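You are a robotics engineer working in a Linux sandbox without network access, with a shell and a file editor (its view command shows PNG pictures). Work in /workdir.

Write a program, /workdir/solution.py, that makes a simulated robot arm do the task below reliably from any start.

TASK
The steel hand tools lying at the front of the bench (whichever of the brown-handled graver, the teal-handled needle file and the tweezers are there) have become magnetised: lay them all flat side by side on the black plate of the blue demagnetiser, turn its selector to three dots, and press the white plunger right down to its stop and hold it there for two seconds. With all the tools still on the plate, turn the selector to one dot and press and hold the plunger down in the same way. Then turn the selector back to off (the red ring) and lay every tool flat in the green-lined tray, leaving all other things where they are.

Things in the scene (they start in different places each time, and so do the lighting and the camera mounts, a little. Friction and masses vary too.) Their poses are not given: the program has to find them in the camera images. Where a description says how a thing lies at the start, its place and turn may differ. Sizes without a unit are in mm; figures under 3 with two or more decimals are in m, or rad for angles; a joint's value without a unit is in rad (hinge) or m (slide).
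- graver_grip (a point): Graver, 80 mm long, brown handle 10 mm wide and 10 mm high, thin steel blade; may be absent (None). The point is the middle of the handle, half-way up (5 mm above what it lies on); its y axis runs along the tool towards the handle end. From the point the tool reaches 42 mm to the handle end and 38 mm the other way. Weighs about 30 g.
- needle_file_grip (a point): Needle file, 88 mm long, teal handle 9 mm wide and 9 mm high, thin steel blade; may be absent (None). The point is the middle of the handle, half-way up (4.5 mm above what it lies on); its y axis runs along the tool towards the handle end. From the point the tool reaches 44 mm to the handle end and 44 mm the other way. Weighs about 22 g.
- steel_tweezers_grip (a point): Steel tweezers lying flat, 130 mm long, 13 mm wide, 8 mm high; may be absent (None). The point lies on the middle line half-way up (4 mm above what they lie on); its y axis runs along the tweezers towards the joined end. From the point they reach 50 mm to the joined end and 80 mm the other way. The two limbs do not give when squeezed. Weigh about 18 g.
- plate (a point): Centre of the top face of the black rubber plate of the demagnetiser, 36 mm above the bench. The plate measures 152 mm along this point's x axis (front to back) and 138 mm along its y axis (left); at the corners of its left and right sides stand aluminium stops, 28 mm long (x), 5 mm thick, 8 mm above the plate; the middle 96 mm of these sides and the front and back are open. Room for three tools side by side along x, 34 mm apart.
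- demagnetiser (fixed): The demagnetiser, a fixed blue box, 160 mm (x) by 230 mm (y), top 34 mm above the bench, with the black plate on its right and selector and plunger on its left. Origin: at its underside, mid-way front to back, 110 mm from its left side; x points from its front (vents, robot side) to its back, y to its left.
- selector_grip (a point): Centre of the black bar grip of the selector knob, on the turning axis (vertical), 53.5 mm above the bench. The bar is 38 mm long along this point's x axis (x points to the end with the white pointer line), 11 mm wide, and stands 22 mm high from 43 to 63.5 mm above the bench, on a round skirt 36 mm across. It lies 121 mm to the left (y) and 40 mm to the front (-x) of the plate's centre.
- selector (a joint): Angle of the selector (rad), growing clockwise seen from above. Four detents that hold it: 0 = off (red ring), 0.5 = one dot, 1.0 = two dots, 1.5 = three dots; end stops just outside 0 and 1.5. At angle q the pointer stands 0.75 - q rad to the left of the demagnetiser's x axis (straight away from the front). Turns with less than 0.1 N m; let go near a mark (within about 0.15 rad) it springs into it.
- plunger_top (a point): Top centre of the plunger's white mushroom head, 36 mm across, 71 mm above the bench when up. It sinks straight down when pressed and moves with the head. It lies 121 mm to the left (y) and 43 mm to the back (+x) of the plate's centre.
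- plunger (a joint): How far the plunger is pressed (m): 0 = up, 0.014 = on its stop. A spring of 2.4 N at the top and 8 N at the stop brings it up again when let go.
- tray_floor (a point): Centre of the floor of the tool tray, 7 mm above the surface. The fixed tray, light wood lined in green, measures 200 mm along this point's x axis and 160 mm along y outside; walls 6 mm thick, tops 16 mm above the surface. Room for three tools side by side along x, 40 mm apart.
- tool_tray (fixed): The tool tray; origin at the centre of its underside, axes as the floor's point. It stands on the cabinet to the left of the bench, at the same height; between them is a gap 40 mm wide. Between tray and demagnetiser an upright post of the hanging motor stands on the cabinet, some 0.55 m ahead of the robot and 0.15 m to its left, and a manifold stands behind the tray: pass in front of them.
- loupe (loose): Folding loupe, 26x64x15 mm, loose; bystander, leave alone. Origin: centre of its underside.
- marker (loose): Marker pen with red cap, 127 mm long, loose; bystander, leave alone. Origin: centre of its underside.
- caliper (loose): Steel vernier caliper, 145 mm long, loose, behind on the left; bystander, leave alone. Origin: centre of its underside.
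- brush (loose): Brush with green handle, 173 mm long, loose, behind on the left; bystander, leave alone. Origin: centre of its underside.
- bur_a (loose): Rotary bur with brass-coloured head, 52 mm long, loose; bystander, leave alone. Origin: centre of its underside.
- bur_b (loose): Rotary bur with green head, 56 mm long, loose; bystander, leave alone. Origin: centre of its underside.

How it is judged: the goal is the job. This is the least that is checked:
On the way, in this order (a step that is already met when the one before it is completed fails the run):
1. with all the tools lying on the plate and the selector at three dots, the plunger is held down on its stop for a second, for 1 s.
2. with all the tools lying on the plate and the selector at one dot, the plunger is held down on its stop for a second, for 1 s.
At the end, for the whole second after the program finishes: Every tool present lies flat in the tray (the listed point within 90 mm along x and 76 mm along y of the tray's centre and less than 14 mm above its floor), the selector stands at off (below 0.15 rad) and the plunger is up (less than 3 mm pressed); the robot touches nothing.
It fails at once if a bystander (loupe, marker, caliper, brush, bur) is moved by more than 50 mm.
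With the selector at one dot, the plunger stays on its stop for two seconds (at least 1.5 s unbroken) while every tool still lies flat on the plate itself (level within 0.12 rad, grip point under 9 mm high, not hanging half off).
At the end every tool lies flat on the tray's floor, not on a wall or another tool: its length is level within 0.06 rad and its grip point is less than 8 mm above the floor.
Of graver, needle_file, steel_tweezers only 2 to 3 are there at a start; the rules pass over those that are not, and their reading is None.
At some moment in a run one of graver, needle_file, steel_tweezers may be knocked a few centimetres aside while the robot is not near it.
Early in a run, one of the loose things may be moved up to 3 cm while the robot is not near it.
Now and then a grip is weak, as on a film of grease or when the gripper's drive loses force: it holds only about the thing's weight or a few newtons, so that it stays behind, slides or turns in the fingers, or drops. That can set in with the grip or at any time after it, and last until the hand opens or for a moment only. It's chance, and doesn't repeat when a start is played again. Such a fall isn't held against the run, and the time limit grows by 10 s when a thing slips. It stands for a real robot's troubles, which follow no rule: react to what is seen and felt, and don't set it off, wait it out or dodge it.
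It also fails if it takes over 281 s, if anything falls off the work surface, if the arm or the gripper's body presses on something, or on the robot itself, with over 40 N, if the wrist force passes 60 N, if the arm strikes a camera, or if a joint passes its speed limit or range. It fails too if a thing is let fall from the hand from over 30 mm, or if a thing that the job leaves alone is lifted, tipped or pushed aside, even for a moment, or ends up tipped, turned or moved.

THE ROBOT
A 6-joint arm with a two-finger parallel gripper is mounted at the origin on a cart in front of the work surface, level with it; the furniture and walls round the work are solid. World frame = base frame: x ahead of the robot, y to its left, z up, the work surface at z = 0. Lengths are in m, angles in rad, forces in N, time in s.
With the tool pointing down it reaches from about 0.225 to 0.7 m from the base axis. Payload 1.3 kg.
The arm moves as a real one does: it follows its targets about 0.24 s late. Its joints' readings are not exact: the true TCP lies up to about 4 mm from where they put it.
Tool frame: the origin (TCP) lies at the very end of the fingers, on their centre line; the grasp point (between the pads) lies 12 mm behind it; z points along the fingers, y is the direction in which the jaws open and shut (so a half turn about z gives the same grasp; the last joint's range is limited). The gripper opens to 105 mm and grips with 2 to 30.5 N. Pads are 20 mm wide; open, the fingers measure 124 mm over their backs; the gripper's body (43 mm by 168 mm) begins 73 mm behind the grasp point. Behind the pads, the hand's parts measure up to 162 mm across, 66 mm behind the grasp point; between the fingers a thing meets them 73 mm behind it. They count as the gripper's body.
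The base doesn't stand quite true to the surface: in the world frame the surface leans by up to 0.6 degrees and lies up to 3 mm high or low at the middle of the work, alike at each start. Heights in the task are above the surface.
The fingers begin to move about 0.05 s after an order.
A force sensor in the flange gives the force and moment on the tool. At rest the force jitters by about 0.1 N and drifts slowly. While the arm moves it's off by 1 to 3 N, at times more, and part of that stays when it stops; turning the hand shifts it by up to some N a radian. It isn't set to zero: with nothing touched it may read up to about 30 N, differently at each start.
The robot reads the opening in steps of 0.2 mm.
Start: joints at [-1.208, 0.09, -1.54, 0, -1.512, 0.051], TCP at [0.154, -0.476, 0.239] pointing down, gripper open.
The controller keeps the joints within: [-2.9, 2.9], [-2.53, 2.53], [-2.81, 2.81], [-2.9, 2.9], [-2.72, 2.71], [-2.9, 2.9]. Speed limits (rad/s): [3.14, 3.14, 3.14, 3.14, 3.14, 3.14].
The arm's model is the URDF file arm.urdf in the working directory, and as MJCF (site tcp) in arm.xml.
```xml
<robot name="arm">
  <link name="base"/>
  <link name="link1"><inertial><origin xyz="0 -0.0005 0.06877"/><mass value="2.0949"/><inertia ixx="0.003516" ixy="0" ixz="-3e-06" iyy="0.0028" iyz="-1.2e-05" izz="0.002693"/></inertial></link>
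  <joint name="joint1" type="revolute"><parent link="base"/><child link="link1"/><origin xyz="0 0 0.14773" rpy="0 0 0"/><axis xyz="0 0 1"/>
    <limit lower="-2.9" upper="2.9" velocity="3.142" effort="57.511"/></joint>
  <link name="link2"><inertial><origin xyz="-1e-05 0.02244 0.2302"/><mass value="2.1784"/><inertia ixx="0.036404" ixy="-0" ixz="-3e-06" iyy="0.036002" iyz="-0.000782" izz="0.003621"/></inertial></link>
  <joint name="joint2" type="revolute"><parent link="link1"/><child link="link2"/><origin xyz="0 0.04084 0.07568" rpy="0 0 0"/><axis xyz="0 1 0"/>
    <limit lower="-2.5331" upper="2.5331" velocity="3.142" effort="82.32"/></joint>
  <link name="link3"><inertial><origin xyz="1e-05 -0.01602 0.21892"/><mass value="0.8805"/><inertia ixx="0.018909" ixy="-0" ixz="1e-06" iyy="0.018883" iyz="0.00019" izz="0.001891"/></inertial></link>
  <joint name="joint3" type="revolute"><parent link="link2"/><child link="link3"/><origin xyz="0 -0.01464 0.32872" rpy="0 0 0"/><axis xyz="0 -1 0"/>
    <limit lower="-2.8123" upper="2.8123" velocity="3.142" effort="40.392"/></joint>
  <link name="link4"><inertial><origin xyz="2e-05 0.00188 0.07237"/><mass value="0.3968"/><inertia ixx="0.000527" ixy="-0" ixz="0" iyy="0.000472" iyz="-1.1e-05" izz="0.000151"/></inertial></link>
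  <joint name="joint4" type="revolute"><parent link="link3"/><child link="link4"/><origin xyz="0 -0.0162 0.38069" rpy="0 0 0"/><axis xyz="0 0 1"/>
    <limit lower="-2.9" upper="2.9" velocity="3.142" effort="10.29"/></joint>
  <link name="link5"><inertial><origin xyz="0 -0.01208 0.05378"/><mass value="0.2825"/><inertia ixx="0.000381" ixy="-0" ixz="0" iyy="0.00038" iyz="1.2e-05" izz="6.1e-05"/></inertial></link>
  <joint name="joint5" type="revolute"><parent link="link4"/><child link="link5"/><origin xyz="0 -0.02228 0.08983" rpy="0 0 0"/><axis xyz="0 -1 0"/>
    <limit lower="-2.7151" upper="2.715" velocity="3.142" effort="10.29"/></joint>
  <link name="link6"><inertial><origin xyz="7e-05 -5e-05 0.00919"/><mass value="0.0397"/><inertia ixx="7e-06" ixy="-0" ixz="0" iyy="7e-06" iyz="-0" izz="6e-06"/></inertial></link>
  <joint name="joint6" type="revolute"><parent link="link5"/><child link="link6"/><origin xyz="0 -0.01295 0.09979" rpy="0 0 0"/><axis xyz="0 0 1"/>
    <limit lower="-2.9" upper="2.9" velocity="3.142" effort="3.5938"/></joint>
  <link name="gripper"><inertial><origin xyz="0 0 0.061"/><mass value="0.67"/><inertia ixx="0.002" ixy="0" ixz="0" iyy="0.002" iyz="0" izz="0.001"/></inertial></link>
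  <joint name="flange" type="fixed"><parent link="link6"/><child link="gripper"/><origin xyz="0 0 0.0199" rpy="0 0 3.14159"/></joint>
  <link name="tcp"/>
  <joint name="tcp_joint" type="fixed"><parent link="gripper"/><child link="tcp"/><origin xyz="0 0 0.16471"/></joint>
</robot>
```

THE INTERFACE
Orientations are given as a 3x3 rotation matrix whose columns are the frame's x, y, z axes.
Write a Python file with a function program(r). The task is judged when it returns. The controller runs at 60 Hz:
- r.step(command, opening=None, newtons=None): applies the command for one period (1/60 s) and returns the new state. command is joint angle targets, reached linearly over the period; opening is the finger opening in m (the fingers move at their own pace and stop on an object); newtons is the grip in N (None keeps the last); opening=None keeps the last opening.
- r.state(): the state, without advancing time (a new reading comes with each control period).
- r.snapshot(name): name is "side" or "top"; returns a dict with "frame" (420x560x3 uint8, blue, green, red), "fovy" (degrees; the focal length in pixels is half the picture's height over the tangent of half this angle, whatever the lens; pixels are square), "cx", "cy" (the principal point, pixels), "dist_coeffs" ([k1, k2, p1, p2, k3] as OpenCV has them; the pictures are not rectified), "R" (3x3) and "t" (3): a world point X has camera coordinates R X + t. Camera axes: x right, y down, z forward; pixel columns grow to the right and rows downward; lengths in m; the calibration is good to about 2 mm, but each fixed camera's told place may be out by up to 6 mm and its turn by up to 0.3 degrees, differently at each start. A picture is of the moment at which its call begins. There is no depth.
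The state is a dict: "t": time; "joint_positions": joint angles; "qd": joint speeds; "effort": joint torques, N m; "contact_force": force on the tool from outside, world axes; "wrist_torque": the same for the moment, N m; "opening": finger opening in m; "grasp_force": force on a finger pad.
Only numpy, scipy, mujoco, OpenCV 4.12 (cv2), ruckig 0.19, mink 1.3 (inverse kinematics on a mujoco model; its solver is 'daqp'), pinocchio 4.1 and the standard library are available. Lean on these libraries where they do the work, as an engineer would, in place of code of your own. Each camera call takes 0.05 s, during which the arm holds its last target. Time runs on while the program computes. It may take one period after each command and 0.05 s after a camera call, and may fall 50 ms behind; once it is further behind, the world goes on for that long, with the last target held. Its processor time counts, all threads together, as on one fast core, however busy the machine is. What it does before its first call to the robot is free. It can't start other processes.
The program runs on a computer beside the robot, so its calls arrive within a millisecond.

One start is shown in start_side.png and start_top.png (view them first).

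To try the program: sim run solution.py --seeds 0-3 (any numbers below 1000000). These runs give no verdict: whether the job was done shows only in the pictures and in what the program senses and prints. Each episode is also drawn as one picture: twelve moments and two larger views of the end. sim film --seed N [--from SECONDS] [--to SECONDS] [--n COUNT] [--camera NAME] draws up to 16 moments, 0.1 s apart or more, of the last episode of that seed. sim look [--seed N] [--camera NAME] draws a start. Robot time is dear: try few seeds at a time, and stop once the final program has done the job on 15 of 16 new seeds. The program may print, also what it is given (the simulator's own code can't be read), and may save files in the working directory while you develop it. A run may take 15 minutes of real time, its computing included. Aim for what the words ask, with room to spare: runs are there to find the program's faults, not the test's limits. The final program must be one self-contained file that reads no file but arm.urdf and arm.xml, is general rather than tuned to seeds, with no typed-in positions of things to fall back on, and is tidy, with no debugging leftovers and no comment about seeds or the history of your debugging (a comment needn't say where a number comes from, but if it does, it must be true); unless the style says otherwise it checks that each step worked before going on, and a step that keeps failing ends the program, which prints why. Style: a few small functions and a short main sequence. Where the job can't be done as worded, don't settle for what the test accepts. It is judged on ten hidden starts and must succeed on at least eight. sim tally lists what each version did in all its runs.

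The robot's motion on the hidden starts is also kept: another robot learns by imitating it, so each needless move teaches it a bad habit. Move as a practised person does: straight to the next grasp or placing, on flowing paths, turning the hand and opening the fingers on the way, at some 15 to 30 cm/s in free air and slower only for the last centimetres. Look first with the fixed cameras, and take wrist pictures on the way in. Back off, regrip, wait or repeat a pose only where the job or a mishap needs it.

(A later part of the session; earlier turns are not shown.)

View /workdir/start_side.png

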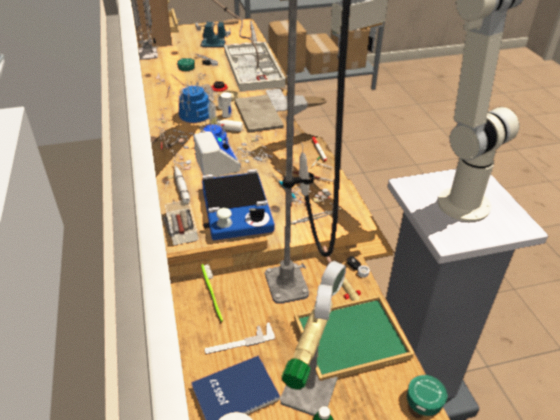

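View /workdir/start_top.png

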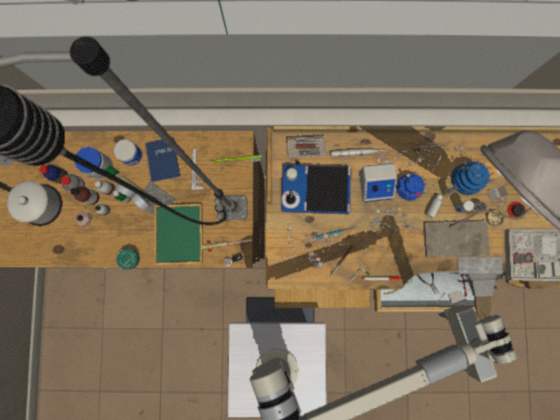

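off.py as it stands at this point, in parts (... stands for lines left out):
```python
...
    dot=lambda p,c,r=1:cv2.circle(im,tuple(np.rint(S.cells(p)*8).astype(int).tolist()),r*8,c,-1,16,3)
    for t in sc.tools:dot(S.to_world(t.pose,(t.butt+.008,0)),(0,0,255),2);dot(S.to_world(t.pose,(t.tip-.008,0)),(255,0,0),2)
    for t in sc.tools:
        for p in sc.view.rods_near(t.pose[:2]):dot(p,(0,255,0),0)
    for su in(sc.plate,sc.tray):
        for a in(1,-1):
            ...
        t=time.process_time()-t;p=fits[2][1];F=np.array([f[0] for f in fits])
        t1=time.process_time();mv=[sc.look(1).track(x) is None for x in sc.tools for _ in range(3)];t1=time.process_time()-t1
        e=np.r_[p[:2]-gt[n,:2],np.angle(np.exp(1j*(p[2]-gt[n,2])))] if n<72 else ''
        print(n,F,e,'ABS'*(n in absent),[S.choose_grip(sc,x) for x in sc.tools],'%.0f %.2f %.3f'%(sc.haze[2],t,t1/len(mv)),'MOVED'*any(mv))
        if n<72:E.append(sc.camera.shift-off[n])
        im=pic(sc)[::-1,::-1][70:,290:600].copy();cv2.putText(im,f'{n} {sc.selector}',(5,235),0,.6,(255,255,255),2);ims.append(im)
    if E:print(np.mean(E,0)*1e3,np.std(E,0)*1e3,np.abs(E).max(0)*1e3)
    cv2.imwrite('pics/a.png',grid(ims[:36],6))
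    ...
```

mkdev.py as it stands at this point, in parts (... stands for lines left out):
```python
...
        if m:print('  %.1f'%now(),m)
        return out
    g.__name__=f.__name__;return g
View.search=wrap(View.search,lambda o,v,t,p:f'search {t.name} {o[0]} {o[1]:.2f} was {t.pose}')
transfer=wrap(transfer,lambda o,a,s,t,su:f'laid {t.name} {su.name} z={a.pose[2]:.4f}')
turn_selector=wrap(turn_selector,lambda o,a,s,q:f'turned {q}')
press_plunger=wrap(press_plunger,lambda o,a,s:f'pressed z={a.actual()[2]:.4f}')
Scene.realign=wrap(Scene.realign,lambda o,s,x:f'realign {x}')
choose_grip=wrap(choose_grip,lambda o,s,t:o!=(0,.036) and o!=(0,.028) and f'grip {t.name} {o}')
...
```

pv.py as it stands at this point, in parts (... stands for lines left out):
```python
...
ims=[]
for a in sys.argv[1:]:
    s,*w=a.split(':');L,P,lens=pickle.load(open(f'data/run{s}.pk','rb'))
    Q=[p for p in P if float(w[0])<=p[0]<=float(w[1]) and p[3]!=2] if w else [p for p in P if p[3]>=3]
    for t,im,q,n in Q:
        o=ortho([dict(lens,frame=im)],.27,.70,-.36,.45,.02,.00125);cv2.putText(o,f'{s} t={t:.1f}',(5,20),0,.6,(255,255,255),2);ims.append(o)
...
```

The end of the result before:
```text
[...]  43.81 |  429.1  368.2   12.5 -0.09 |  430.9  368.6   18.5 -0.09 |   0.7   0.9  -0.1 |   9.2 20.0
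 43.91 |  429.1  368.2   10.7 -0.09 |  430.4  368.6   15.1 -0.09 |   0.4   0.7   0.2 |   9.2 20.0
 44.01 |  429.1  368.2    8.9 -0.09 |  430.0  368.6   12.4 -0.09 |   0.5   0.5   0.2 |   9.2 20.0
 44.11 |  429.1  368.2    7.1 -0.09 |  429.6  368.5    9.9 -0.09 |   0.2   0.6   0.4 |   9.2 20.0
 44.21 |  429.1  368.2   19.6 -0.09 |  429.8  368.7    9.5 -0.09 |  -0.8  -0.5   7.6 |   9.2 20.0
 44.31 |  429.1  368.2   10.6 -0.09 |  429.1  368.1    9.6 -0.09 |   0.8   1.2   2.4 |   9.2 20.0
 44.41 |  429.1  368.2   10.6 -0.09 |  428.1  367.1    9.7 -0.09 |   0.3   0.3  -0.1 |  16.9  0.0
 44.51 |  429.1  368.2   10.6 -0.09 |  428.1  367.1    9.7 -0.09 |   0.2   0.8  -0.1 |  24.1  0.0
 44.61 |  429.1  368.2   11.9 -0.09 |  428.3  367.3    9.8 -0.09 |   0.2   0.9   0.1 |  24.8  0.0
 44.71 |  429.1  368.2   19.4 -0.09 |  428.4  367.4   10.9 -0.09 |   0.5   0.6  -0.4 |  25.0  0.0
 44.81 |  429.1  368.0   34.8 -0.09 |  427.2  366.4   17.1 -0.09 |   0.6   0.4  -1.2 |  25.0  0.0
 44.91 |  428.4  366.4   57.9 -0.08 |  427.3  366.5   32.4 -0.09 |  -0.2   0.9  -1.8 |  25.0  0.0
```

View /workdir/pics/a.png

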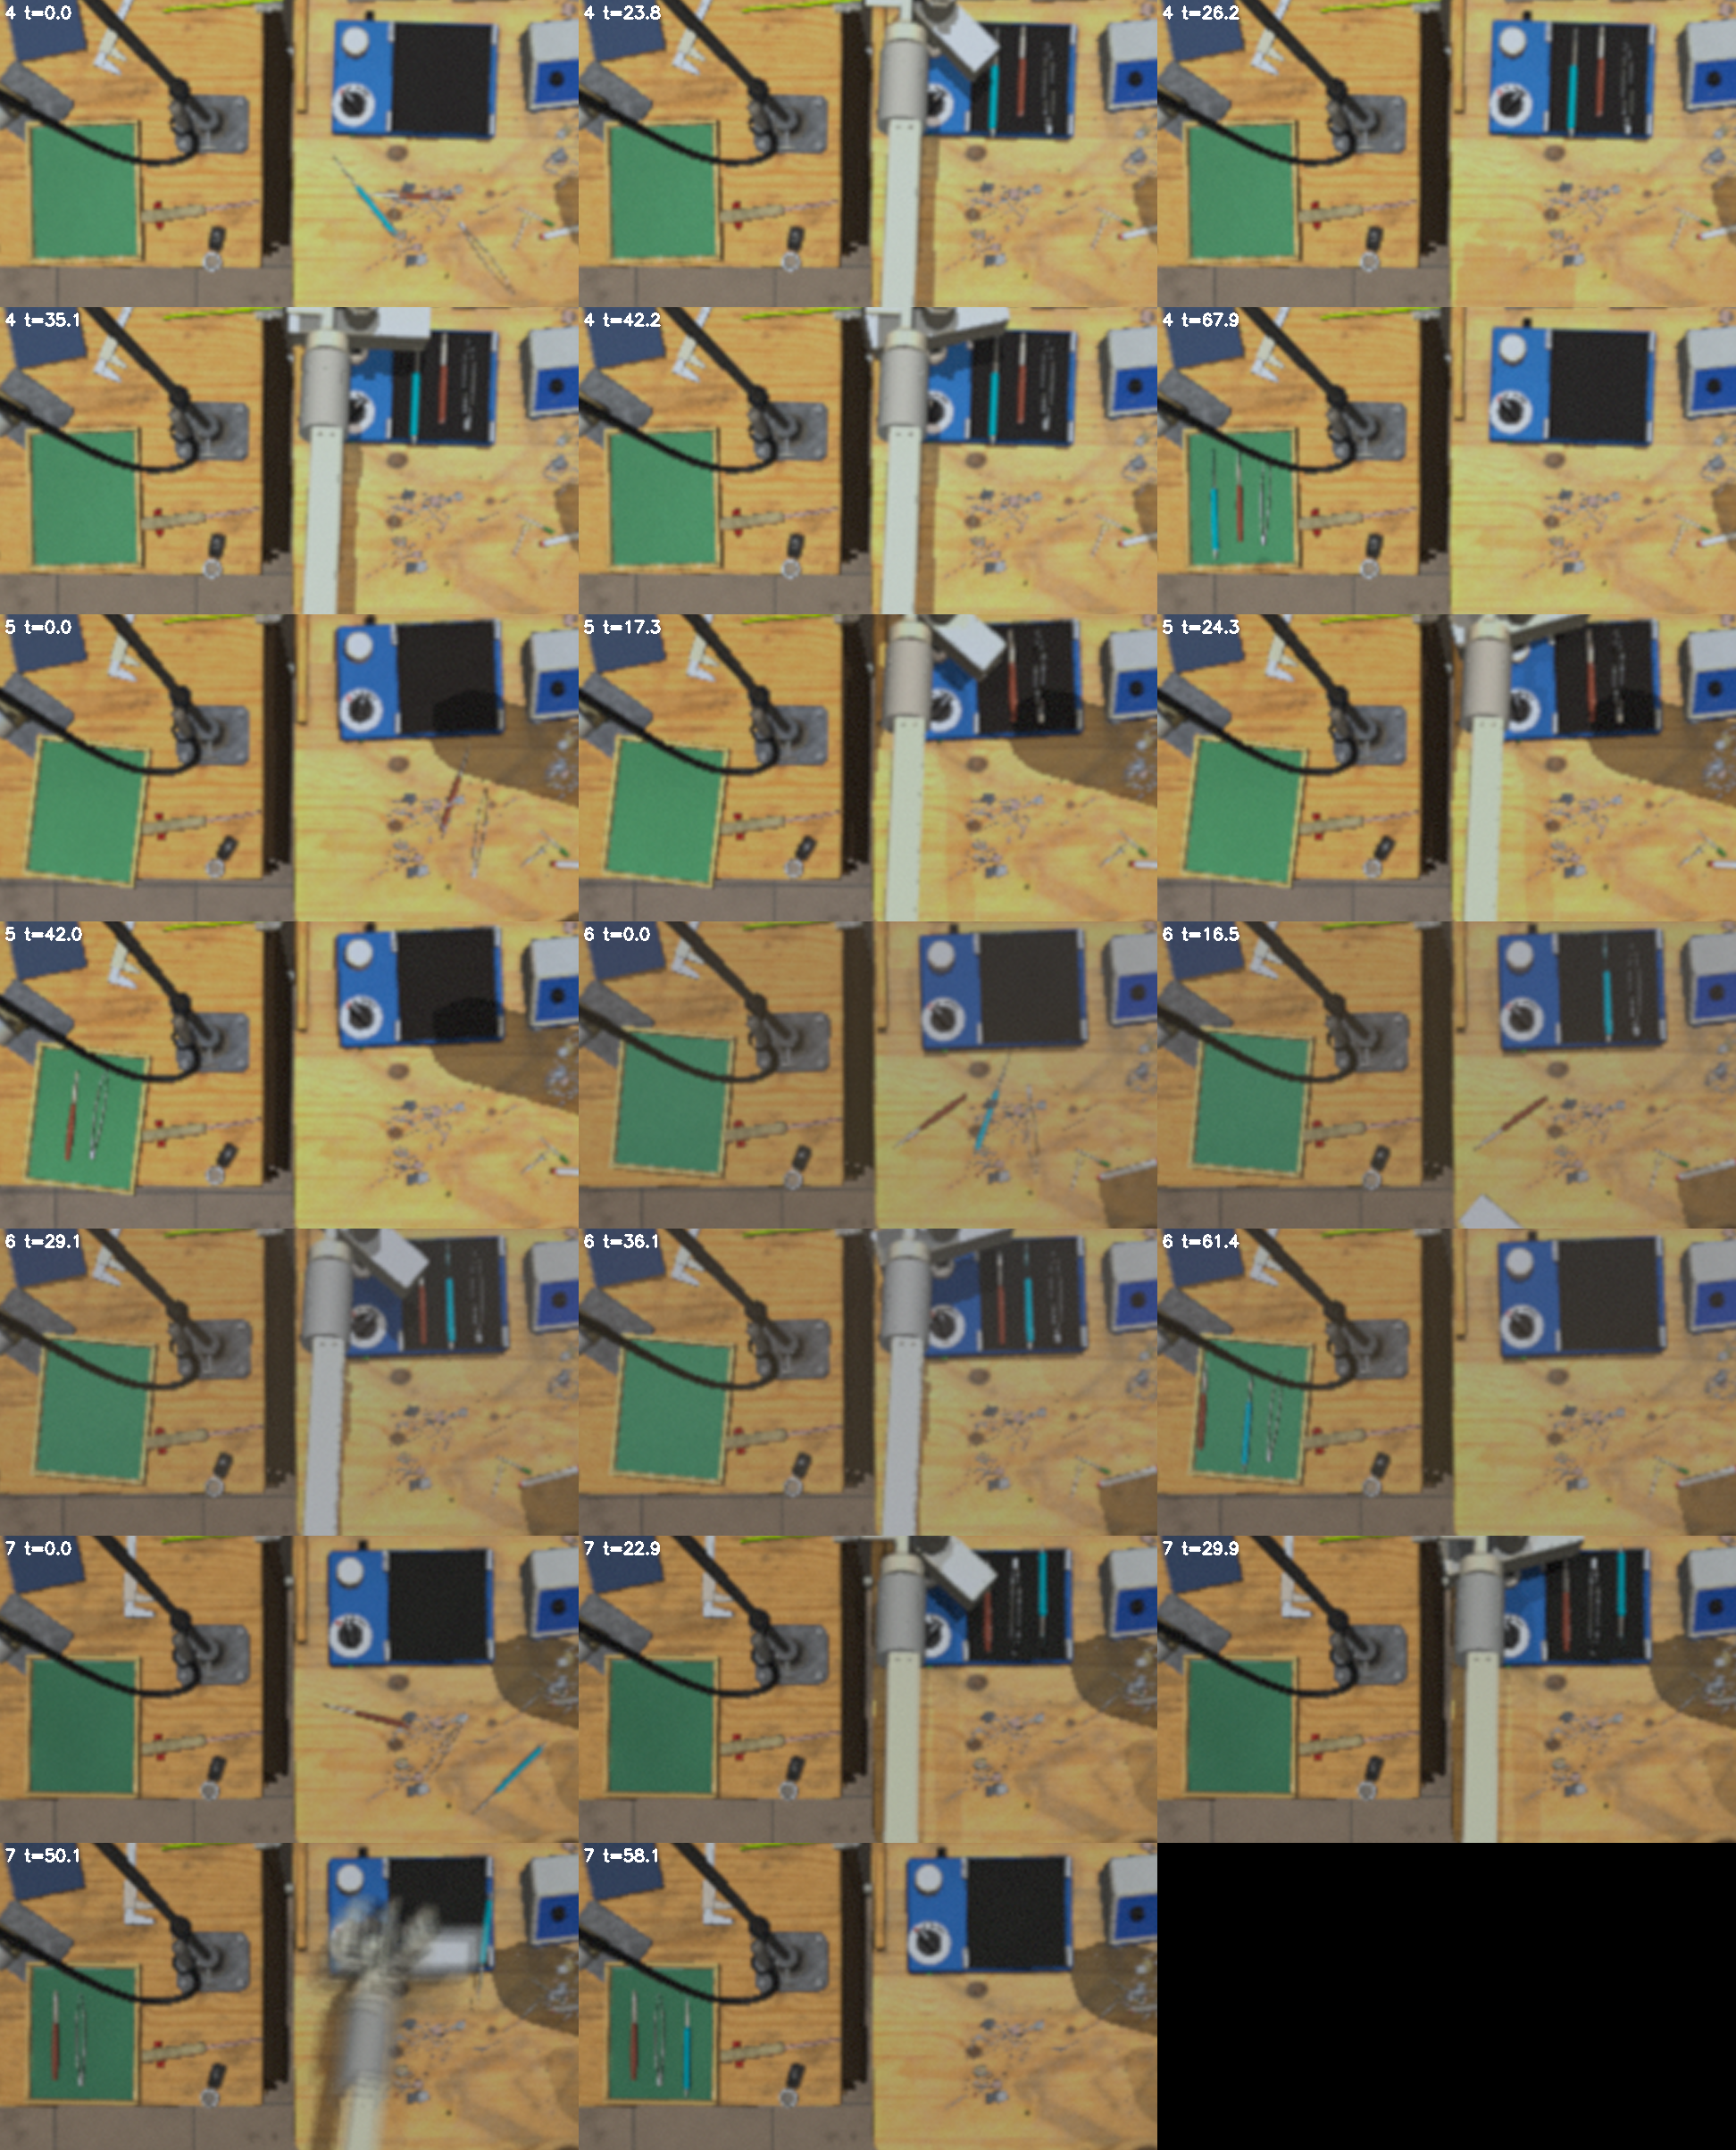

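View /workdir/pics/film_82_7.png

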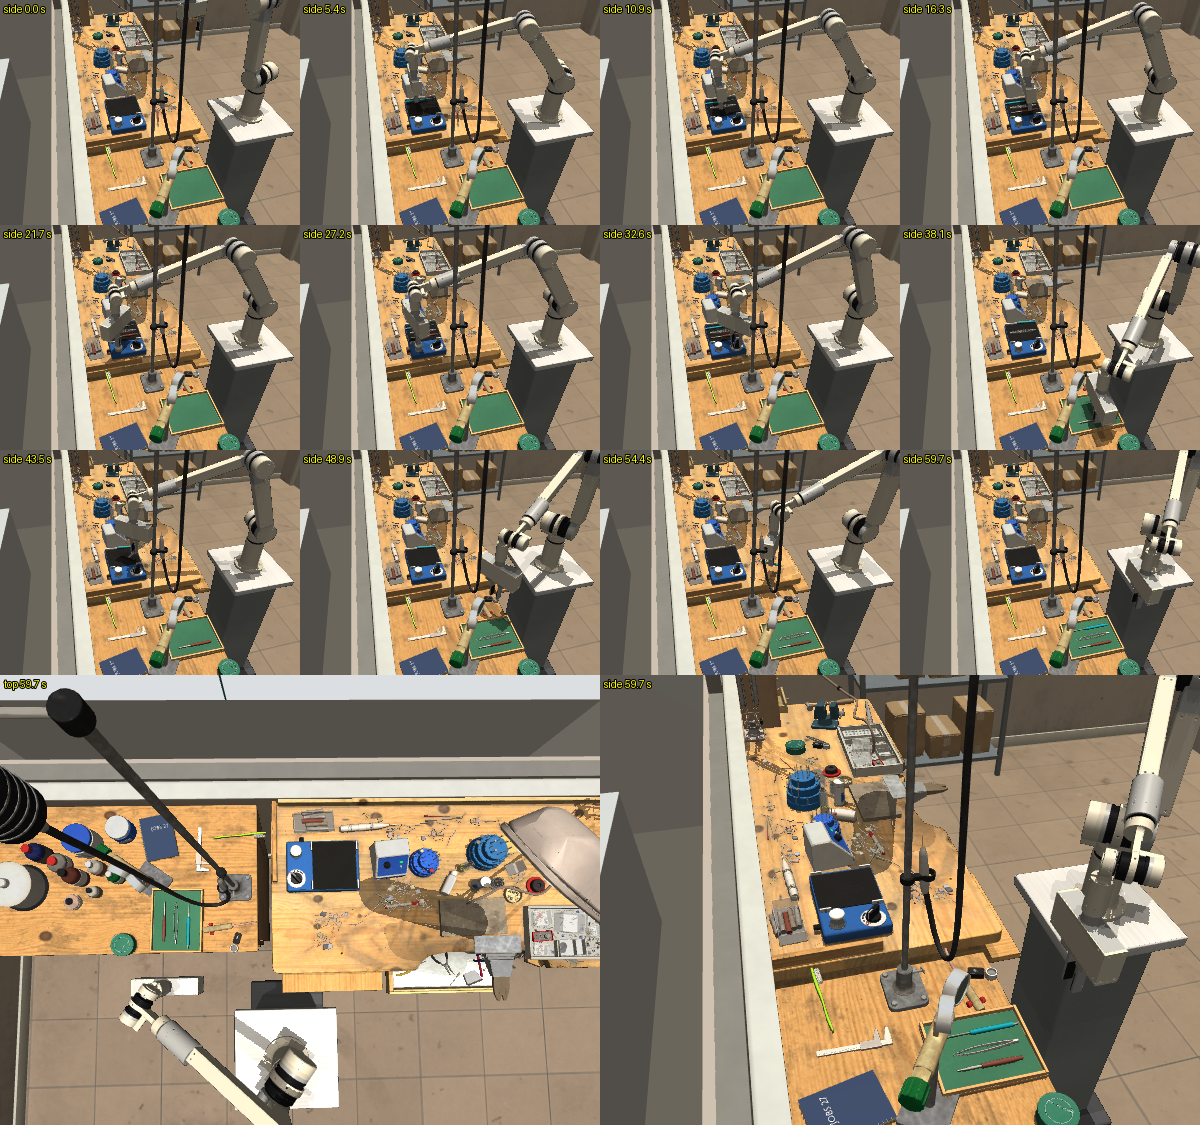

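```bash
cd /workdir; . ./env.sh; python3 - <<'E'
from ed import Ed
with Ed() as e:
    e.r("= 0.150, 0.159","= 0.153, 0.159")
    e.r('''class ToolMoved(Mishap):
    """A tool is no longer where it was."""
''','''class ToolMoved(Mishap):
    """A tool is not where it should be."""


class NothingThere(Mishap):
    """The fingers closed on nothing where the tweezers showed only faintly."""
''')
    e.r("    pose: np.ndarray = None\n","    pose: np.ndarray = None\n    doubtful: bool = False      # seen only faintly, and not yet held\n")
    e.r("    middle: tuple ","    overhang: float             # by how much a tool's end may pass the front or back\n    middle: tuple ")
    e.r("0.036, (0.002, 0.0), 0.038)","0.036, 0.010, (0.0, 0.0), 0.038)");e.r("0.007, (-0.006, 0.005), 0.036)","0.007, 0.005, (-0.008, 0.004), 0.036)")
    e.r("surface.contains(tool.body(), 0.003)","surface.contains(tool.body(), (surface.overhang, 0.003))")
    e.r("tool.whole(), 0.018","tool.whole(), 0.022")
    e.r("(tool.butt + tool.tip) / 2 * (1","max((tool.butt + tool.tip) / 2, -0.022) * (1")
    e.span("    def rods_near","class Scene","\n")
    e.t=e.t.replace("else tool.pose\n\n\n\nclass","else tool.pose\n\n\nclass")
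    e.span("        self.selector = read_selector(camera","    def ground",'''        self.pointer = read_selector(camera, camera.first, self.plate)
        self.setting = self.pointer             # None while the selector may be between detents
        self.prepare_plan()
        self.view = View(self, camera.first, self.arm_shape())
        x, y = np.moveaxis(GRID - self.plate.pose[:2], -1, 0)
        self.front = np.uint8((to_local(self.plate.pose, GRID)[..., 0] < -0.09) & (x > -0.36) & (y < 0.2))
        self.tools = []
        self.seek(Tool("graver", "brown", 0.042, -0.038, -0.081))
        self.seek(Tool("needle file", "teal", 0.044, -0.044, -0.097))
        self.seek(Tool("tweezers", "steel", 0.050, -0.080, -0.080))
        self.tools.sort(key=lambda tool: tool.pose[1])
        self.clutter = {colour: self.without(self.tools, getattr(self.view, colour))
                        for colour in ("brown", "teal", "steel")}

''')
    e.span("    def find_tools","    def look",'''    def seek(self, tool):
        """Add a tool to the list if it lies on the bench in front of the demagnetiser."""
        plan = self.without(self.tools, getattr(self.view, tool.colour) * self.front)
        tool.pose, fit = self.view.search(tool, plan)
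        tool.doubtful = tool.colour == "steel" and fit < 0.05
        must_be_there = tool.colour == "steel" and len(self.tools) < 2
        if fit > (-0.15 if must_be_there else -0.02):
            self.tools.append(tool)
        elif must_be_there:
            raise Mishap("cannot find two tools on the bench")

    def rule_out(self, tool):
        """What was taken for this tool is swarf: see whether it lies anywhere else."""
        self.tools.remove(tool)
        draw(self.front, tool.line(tool.butt, tool.butt - 0.016), 0.012, 0)
        self.seek(tool)
        self.clutter[tool.colour] = self.without(self.tools, self.clutter[tool.colour])

''')
    e.r("def update(self, all_in_view, frames=4):","def update(self, all_in_view=False):");e.r("self.look(frames)\n        found_all","self.look(4)\n        found_all")
    e.span("    def walls_round","    def strays",'''    def rods_near(self, point):
        """Points on the straight pale things (burs, marker) that lie near a point."""
        plan = np.where(self.view.hidden < 0.5, self.view.steel, self.clutter["steel"]) * self.front
        for tool in self.tools:
            draw(plan, tool.whole(), 0.018, 0)
        spots = GRID[::2, ::2][plan[::2, ::2] > 0.1]
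        poses = turned_every(6, np.vstack([point, spots[np.linalg.norm(spots - point, axis=1) < 0.07]]))
        grey = sample(plan, poses, lattice(np.linspace(-0.017, 0.017, 15), (0, -0.01, 0.01)))
        grey = grey.reshape(-1, 5, 3, 3).mean(2)
        rods = (grey[..., 0].min(1) > 0.11) & (np.sort(grey[..., 1:].max(2))[:, -2] < 0.04)
        return to_world(poses[rods], lattice(np.linspace(-0.03, 0.03, 11), 0)).reshape(-1, 2)

    def things_round(self, tool):
        """Points along the middle of everything that the fingers must miss when taking a tool."""
        things = [other.body() for other in self.tools if other is not tool]
        if on_demagnetiser(self.plate, tool.pose[:2]):
            stops = lattice(np.outer((-1, 1), (0.05, 0.06, 0.07)).ravel(), (-0.071, 0.071))
            knobs = [circle(centre, 0.014, 0)[:, :2] for centre in (SELECTOR, PLUNGER)]
            things.append(to_world(self.plate.pose, np.vstack([*stops, *knobs])))
        else:
            things += [to_world(self.plate.pose, rectangle(0.076, 0.111, 0)[:, :2] + BOX),
                       to_world(self.tray.pose, rectangle(0.097, 0.077, 0)[:, :2]),
                       self.rods_near(tool.pose[:2])]
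        return np.vstack(things)

''')
    e.span("    things = np.vstack([scene.view.rods","    def merit","    things = scene.things_round(tool)\n\n")
    e.r("min(room, opening / 2) + 0.1 * opening - 0.12 * abs(shift)","min(room, opening / 2) + 0.1 * opening - 0.25 * abs(shift)")
    e.r("(0.036, 0.032, 0.028, 0.024, 0.020)","(0.036, 0.032, 0.028, 0.025, 0.022)")
    e.r('''        self.holding = None
        self.wait(0.2, opening)''','''        """Start to open the fingers; that takes about as long as a look at the scene."""
        self.holding = None
        self.step(self.pose, opening)''')
    e.r('''        raise Mishap(f"did not get hold of the {tool.name}")
    arm.holding = tool
''','''        raise (NothingThere if tool.doubtful else Mishap)(f"did not get hold of the {tool.name}")
    arm.holding, tool.doubtful = tool, False
''')
    e.span("    tool.pose = laid\n","def lay_out",'''    arm.check_grip()
    arm.release()
    tool.pose = laid
    keep_track(scene)


def keep_track(scene, surface=None):
    """Make sure that no tool has gone missing, or has left the surface that it should lie on."""
    if not scene.update():
        raise Mishap("a tool has moved out of sight")
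    if surface and scene.strays(surface):
        raise ToolMoved(f"not every tool lies on the {surface.name}")


''')
    e.span("            if self.holding and","            if glance and","            self.check_grip()\n")
    e.r("    def follow(",'''    def check_grip(self):
        if self.holding and self.state["opening"] < 0.004:
            name, self.holding = self.holding.name, None
            raise Mishap(f"the {name} slipped out of the fingers")

    def follow(''')
    e.r("if scene.selector == setting:","if scene.setting == setting:");e.r("(scene.selector, setting))","(scene.pointer, setting))")
    e.r("    before = arm.actual()\n","    scene.setting, before = None, arm.actual()\n")
    e.span("    scene.selector = setting\n","def press_plunger",'''    scene.setting = scene.pointer = setting
    if abs(end - start) > 0.4:
        # The hand has swung round the knob's true axis, which tells how far out the camera is.
        swing = to_world((0, 0, after[3] - before[3]), np.eye(2)).T
        offset = np.linalg.solve(np.eye(2) - swing, after[:2] - swing @ before[:2]) - axis
        if 0.002 < np.linalg.norm(offset) < 0.010:
            scene.realign(offset)
    keep_track(scene, scene.plate if setting != OFF else None)


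''')
    e.span("    if not scene.update(all_in_view=False) or","def put_away","    keep_track(scene, scene.plate)\n\n\n")
    e.r("scene.selector != OFF","scene.setting != OFF")
    e.r("    scene.selector = read_selector(scene.camera, scene.camera.picture(2), scene.plate)\n","    scene.pointer = read_selector(scene.camera, scene.camera.picture(2), scene.plate)\n    if scene.pointer != scene.setting:\n        scene.setting = None\n")
    e.span("    if 0.004 < arm.state","def persist",'''    if 0.004 < arm.state["opening"] < 0.021:
        arm.release(0.028)
    arm.wait(0.25)
    if isinstance(mishap, ToolMoved) and scene.update():
        return
    tried = arm.pose[:2]
    survey(arm, scene)
    for tool in [tool for tool in scene.tools if tool.doubtful and isinstance(mishap, NothingThere)]:
        if abs(to_local(tool.pose, tried)[1]) < 0.003:
            scene.rule_out(tool)


''')
t=open('off.py').read().replace("sc.view.rods_near","sc.rods_near").replace("sc.selector","sc.pointer").replace("(0,255,0),0)","(0,255,0),1)").replace("[S.choose_grip(sc,x) for x in sc.tools]","[g for x in sc.tools if (g:=S.choose_grip(sc,x))!=(0,.036)]");open('off.py','w').write(t)
t=open('mkdev.py').read().replace("o,v,t,p:f'search","o,v,t,p:(now() or t.colour=='steel') and f'search").replace("turn_selector=wrap","#").replace("press_plunger=wrap","#");open('mkdev.py','w').write(t)
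E
python3 off.py 0 72 | grep '\[('| sed 's/\[[^(]*\[(/[(/'; time sh go.sh 100-105; python3 - <<'E'
t=open('pv.py').read().replace("else [p for p in P if p[3]>=3]","else [P[0],max((p for p in P if (lambda r:r[12]<.003 and r[7]<.062)(L[np.searchsorted(L[:,0],p[0])])),key=lambda p:p[0],default=P[0]),P[-1]]").replace(".00125",".0015");open('pv.py','w').write(t)
E
python3 pv.py 100 101 102 103 104 105
```

View /workdir/pics/a.png

```text
0 [(0.01, 0.036), (-0.02, 0.028)] 8 0.47 0.015 
1 [(-0.02, 0.032), (0.01, 0.032)] 6 0.38 0.015 
2 [(0.02, 0.024), (0, 0.024)] 2 0.79 0.016 
3 [(-0.01, 0.036), (0.02, 0.032)] 7 0.52 0.014 
4 [(0.01, 0.036), (0.02, 0.036), (-0.02, 0.036)] 7 0.46 0.014 
5 [(0, 0.036), (-0.02, 0.036)] 6 0.46 0.015 
6 [(0, 0.036), (0.01, 0.036), (0, 0.036)] 21 0.44 0.014 
7 [(0, 0.036), (-0.02, 0.028), (0, 0.036)] 0 0.32 0.013 
8 [(0, 0.036), (-0.02, 0.036), (0, 0.036)] 10 0.43 0.011 
9 [(0.02, 0.036), (-0.02, 0.036)] 8 0.39 0.011 
10 [(0.02, 0.028), (-0.02, 0.028), (0.01, 0.02)] 14 0.45 0.011 
11 [(0.01, 0.024), (0, 0.036)] 4 0.49 0.012 
12 [(0, 0.036), (0, 0.036)] 2 0.44 0.016 
13 [(0, 0.036), (0, 0.032), (-0.02, 0.036)] 20 0.44 0.014 
14 [(0.02, 0.036), (-0.02, 0.02)] 5 0.45 0.011 
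15 [(0.02, 0.036), (0, 0.036), (0, 0.036)] 25 0.40 0.013 
16 [(0, 0.036), (0, 0.036), (0, 0.036)] 8 0.38 0.014 
17 [(-0.01, 0.036), (0, 0.036), (0.01, 0.036)] 18 0.40 0.014 
18 [(0, 0.036), (0, 0.036), (0, 0.036)] 3 0.35 0.015 
19 [(0, 0.036), (-0.02, 0.024)] 8 0.37 0.012 
20 [(0, 0.036), (0, 0.036), (0, 0.036)] 1 0.32 0.014 
21 [(0, 0.036), (0.01, 0.036), (-0.02, 0.032)] 21 0.34 0.012 
22 [(-0.01, 0.036), (0, 0.032)] 8 0.37 0.016 
23 [(0, 0.036), (0, 0.036), (0, 0.036)] 0 0.40 0.015 
24 [(0, 0.036), (0, 0.02), (0, 0.036)] 3 0.45 0.013 
25 [(0, 0.028), (0, 0.036)] 24 0.44 0.016 
26 [(-0.02, 0.036), (0, 0.036), (0.02, 0.028)] 16 0.47 0.013 
27 [(0.02, 0.036), (0.02, 0.036), (-0.01, 0.036)] 4 0.41 0.013 
28 [(0, 0.036), (0, 0.036), (0.01, 0.02)] 5 0.36 0.012 
29 [(0, 0.036), (0.01, 0.036)] 6 0.45 0.016 
30 [(0.02, 0.032), (0.02, 0.036), (0, 0.036)] 5 0.46 0.012 
31 [(0, 0.036), (0, 0.036), (0, 0.036)] 6 0.39 0.013 
32 [(0, 0.036), (0, 0.036)] 2 0.40 0.018 
33 [(0, 0.036), (0.02, 0.032), (0, 0.036)] 4 0.45 0.012 
34 [(0.01, 0.036), (0, 0.036), (0.02, 0.036)] 30 0.71 0.014 
35 [(0, 0.036), (0.02, 0.036), (0, 0.036)] 28 0.54 0.015 
36 [(0.02, 0.036), (0.02, 0.032), (-0.01, 0.032)] 21 0.76 0.014 
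37 [(-0.02, 0.028), (0.02, 0.036)] 2 0.64 0.017 
38 [(0, 0.036), (0.02, 0.036), (0.01, 0.036)] 16 0.50 0.011 
39 [(0, 0.036), (0.02, 0.02)] 8 0.63 0.018 
40 [(0, 0.036), (0, 0.036), (0, 0.036)] 16 0.60 0.012 
41 [(-0.02, 0.02), (0.02, 0.036)] 20 0.76 0.014 
42 [(0, 0.036), (0.02, 0.02), (0, 0.036)] 25 0.61 0.016 
43 [(0, 0.028), (0, 0.036), (0.01, 0.036)] 9 0.73 0.015 
44 [(0.02, 0.036), (0.02, 0.032), (0, 0.036)] 2 0.79 0.015 
45 [(0, 0.032), (0.01, 0.036)] 4 0.67 0.016 
46 [(0, 0.032), (-0.01, 0.036), (0, 0.036)] 6 0.65 0.018 
47 [(-0.01, 0.036), (0, 0.036)] 3 0.91 0.018 
48 [(0, 0.036), (-0.01, 0.036), (0.02, 0.036)] 9 0.95 0.014 
49 [(0.02, 0.036), (0, 0.036)] 12 0.96 0.020 
50 [(0, 0.036), (0, 0.036), (0, 0.036)] 4 0.69 0.014 
51 [(0, 0.036), (-0.02, 0.036), (0, 0.036)] 7 1.08 0.028 
52 [(0, 0.036), (0, 0.028), (-0.02, 0.036)] 3 0.59 0.016 
53 [(0, 0.036), (0, 0.036)] 2 0.99 0.015 
54 [(0, 0.036), (0, 0.032)] 29 0.87 0.017 
55 [(-0.02, 0.036), (0.02, 0.028), (0, 0.036)] 1 0.89 0.013 
56 [(0, 0.036), (0, 0.028), (-0.02, 0.02)] 4 0.77 0.014 
57 [(0, 0.036), (-0.02, 0.028), (-0.02, 0.036)] 2 0.68 0.013 
58 [(-0.02, 0.036), (0, 0.036), (0, 0.036)] 15 0.76 0.014 
59 [(0, 0.036), (0, 0.036), (0.01, 0.032)] 9 0.34 0.011 
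60 [(0.01, 0.036), (0, 0.024)] 18 0.35 0.014 
61 [(-0.02, 0.036), (0, 0.02)] 8 0.41 0.016 
62 [(0, 0.036), (0, 0.032), (0, 0.036)] 4 0.40 0.013 
63 [(-0.01, 0.036), (0, 0.036), (0, 0.036)] 20 0.42 0.014 
64 [(0.02, 0.024), (-0.02, 0.028), (0, 0.036)] 10 0.55 0.014 
65 [(0, 0.036), (0, 0.036)] 4 0.39 0.013 
66 [(0.02, 0.036), (0, 0.036), (0.01, 0.032)] 11 0.38 0.014 
67 [(0, 0.036), (-0.02, 0.036), (0, 0.032)] 2 0.33 0.012 
68 [(-0.02, 0.036), (0.02, 0.032), (0, 0.036)] 23 0.39 0.014 
69 [(0, 0.028), (0, 0.036)] 18 0.31 0.015 
70 [(0, 0.036), (0.02, 0.036), (0, 0.036)] 20 0.37 0.014 
71 [(0.02, 0.036), (-0.02, 0.024), (0, 0.036)] 35 0.38 0.014 
seed 100: ran (46.78 s, 0.45 s of it while the program computed)
  peaks (forces smoothed over 0.04 s; joint_speed as a share of its limit): {'wrist_N': 21.25, 'joint_speed': 0.67}
  printed:
      0.0 search graver [ 0.433  -0.1816  6.1932] 0.58 was None
      0.0 search needle file None -1.00 was None
      0.0 search tweezers [ 0.4509 -0.0552  0.182 ] 0.22 was None
    Found: graver, tweezers
      0.0 grip graver (-0.02, 0.024)
      6.1 laid graver plate z=0.0397
      10.8 laid tweezers plate z=0.0395
      13.7 realign [ 0.0036 -0.    ]
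      13.7 turned 1.5
      17.8 pressed z=0.0580
      20.7 turned 0.5
      24.8 pressed z=0.0579
      27.4 turned 0.0
      34.2 laid tweezers tray z=0.0057
      43.7 laid graver tray z=0.0065
      45.1 search tweezers [0.4625 0.3655 3.1003] 0.23 was [0.4287 0.3563 3.2403]
    Done: the tools are demagnetised and lie in the tray; the selector is off.
seed 101: ran (46.3 s, 0.45 s of it while the program computed)
  peaks (forces smoothed over 0.04 s; joint_speed as a share of its limit): {'wrist_N': 22.65, 'joint_speed': 0.6}
  printed:
      0.0 search graver [ 0.313  -0.3005  3.1491] -0.16 was None
      0.0 search needle file [ 0.4422 -0.1492  2.2239] 0.63 was None
      0.0 search tweezers [ 0.4388 -0.0644  5.6723] 0.25 was None
    Found: needle file, tweezers
      6.3 laid needle file plate z=0.0396
      12.2 laid tweezers plate z=0.0394
      15.0 realign [ 0.0031 -0.0008]
      15.0 turned 1.5
      19.1 pressed z=0.0579
      22.0 turned 0.5
      26.0 pressed z=0.0579
      28.7 turned 0.0
      34.7 laid tweezers tray z=0.0054
      34.7 grip needle file (0, 0.02)
    37.0 s: the needle file moved
      37.0 search needle file [ 0.5535 -0.2125  6.5252] 0.68 was [ 0.594  -0.1892  3.1591]
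      37.0 turned 0.0
      37.0 grip needle file (0.01, 0.02)
      43.5 laid needle file tray z=0.0062
    Done: the tools are demagnetised and lie in the tray; the selector is off.
seed 102: ran (55.85 s, 0.48 s of it while the program computed)
  peaks (forces smoothed over 0.04 s; joint_speed as a share of its limit): {'wrist_N': 21.81, 'joint_speed': 0.54}
  printed:
      0.0 search graver [ 0.4383 -0.182   4.0913] 0.48 was None
      0.0 search needle file None -1.00 was None
      0.0 search tweezers [ 0.4115 -0.1116  4.1775] 0.19 was None
    Found: graver, tweezers
      0.0 grip graver (0.01, 0.036)
      6.2 laid graver plate z=0.0400
      6.2 grip tweezers (0.02, 0.028)
      11.1 laid tweezers plate z=0.0393
      13.9 realign [ 0.0022 -0.001 ]
      13.9 turned 1.5
      17.9 pressed z=0.0579
      20.9 turned 0.5
      24.9 pressed z=0.0579
      27.6 turned 0.0
      33.5 laid tweezers tray z=0.0073
      33.5 grip graver (-0.02, 0.028)
      41.4 laid graver tray z=0.0058
      42.7 search tweezers [0.4382 0.3862 3.1055] 0.20 was [0.4008 0.3597 3.1053]
    42.7 s: not every tool lies in the tray with the selector off
      42.7 turned 0.0
    43.4 s: not every tool lies in the tray with the selector off
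      43.4 turned 0.0
    46.0 s: did not get hold of the tweezers
      47.4 turned 0.0
    47.9 s: not every tool lies in the tray with the selector off
      47.9 turned 0.0
      47.9 grip tweezers (0, 0.02)
      53.0 laid tweezers tray z=0.0054
    Done: the tools are demagnetised and lie in the tray; the selector is off.
seed 103: ran (45.29 s, 0.61 s of it while the program computed)
  peaks (forces smoothed over 0.04 s; joint_speed as a share of its limit): {'wrist_N': 21.02, 'joint_speed': 0.65}
  printed:
      0.0 search graver [ 0.3129 -0.2708  3.8135] -0.19 was None
      0.0 search needle file [ 0.4205 -0.2835  6.1649] 0.72 was None
      0.0 search tweezers [ 0.4356 -0.1469  4.8034] -0.05 was None
    Found: needle file, tweezers
      7.0 laid needle file plate z=0.0392
      7.0 grip tweezers (0.01, 0.036)
      12.1 laid tweezers plate z=0.0392
      15.3 realign [ 0.0047 -0.0002]
      15.3 turned 1.5
      19.4 pressed z=0.0578
      22.3 turned 0.5
      26.4 pressed z=0.0578
      29.0 turned 0.0
      29.0 grip tweezers (0, 0.032)
      35.0 laid tweezers tray z=0.0054
      35.0 grip needle file (0, 0.02)
      42.3 laid needle file tray z=0.0127
      43.5 search needle file [0.3808 0.3283 3.2053] 0.73 was [0.3806 0.3311 3.0716]
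      43.5 search tweezers [0.4066 0.3142 3.3161] 0.19 was [0.3946 0.3662 3.0716]
    Done: the tools are demagnetised and lie in the tray; the selector is off.
seed 104: ran (46.48 s, 0.29 s of it while the program computed)
  peaks (forces smoothed over 0.04 s; joint_speed as a share of its limit): {'wrist_N': 21.86, 'joint_speed': 0.65}
  printed:
      0.0 search graver [ 0.4217 -0.1318  6.0712] 0.60 was None
      0.0 search needle file None -1.00 was None
      0.0 search tweezers [ 0.3632 -0.2512  5.2721] 0.14 was None
    Found: tweezers, graver
      0.0 grip tweezers (-0.02, 0.036)
      7.0 laid tweezers plate z=0.0399
      7.0 grip graver (-0.02, 0.036)
      11.8 laid graver plate z=0.0394
      14.6 realign [ 0.0039 -0.0025]
      14.6 turned 1.5
      18.8 pressed z=0.0579
      21.7 turned 0.5
      25.8 pressed z=0.0579
      28.4 turned 0.0
      35.1 laid graver tray z=0.0060
      35.1 grip tweezers (0.02, 0.024)
      43.6 laid tweezers tray z=0.0055
      44.9 search graver [0.4398 0.3373 3.1341] 0.42 was [0.3965 0.3617 3.1241]
    Done: the tools are demagnetised and lie in the tray; the selector is off.
seed 105: ran (65.33 s, 0.42 s of it while the program computed)
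  peaks (forces smoothed over 0.04 s; joint_speed as a share of its limit): {'wrist_N': 21.19, 'joint_speed': 0.66}
  printed:
      0.0 search graver [ 0.447  -0.0863  4.3708] 0.54 was None
      0.0 search needle file [ 0.4157 -0.2333  8.8899] 0.71 was None
      0.0 search tweezers [ 0.342  -0.2696  1.91  ] 0.12 was None
    Found: tweezers, needle file, graver
      5.9 laid tweezers plate z=0.0398
      5.9 grip needle file (0.02, 0.032)
    8.6 s: the needle file slipped out of the fingers
      9.9 grip needle file (0.02, 0.032)
      14.5 laid needle file plate z=0.0396
      14.5 grip graver (-0.02, 0.036)
      19.4 laid graver plate z=0.0397
      22.7 realign [0.004  0.0025]
      22.7 turned 1.5
      26.7 pressed z=0.0580
      29.7 turned 0.5
      33.7 pressed z=0.0580
      36.4 turned 0.0
      36.4 grip graver (-0.01, 0.024)
      42.4 laid graver tray z=0.0054
      42.4 grip needle file (0.02, 0.028)
    44.6 s: the needle file moved
      44.6 search needle file [0.433  0.3788 0.1333] -0.16 was [ 0.5843 -0.1744  3.0428]
      46.3 search needle file [ 0.4782 -0.1453  6.0562] 0.72 was [ 0.5843 -0.1744  3.0428]
      46.3 turned 0.0
      46.3 grip needle file (0.02, 0.036)
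      53.6 laid needle file tray z=0.0064
      53.6 grip tweezers (0, 0.02)
      62.4 laid tweezers tray z=0.0059
    Done: the tools are demagnetised and lie in the tray; the selector is off.
seed 100 drawn, picture: /workdir/pics/film_88_100.png
seed 101 drawn, picture: /workdir/pics/film_88_101.png
seed 102 drawn, picture: /workdir/pics/film_88_102.png
seed 103 drawn, picture: /workdir/pics/film_88_103.png
seed 104 drawn, picture: /workdir/pics/film_88_104.png
seed 105 drawn, picture: /workdir/pics/film_88_105.png
6 run
Traceback (most recent call last):
  File "<stdin>", line 17, in <module>
  File "/workdir/ed.py", line 3, in r
    def r(s,a,b):assert s.t.count(a)==1,(s.t.count(a),a);s.t=s.t.replace(a,b)
                        ^^^^^^^^^^^^^^^
AssertionError: (2, 'tool.whole(), 0.018')

real	4m50.183s
user	0m0.086s
sys	0m0.042s
```

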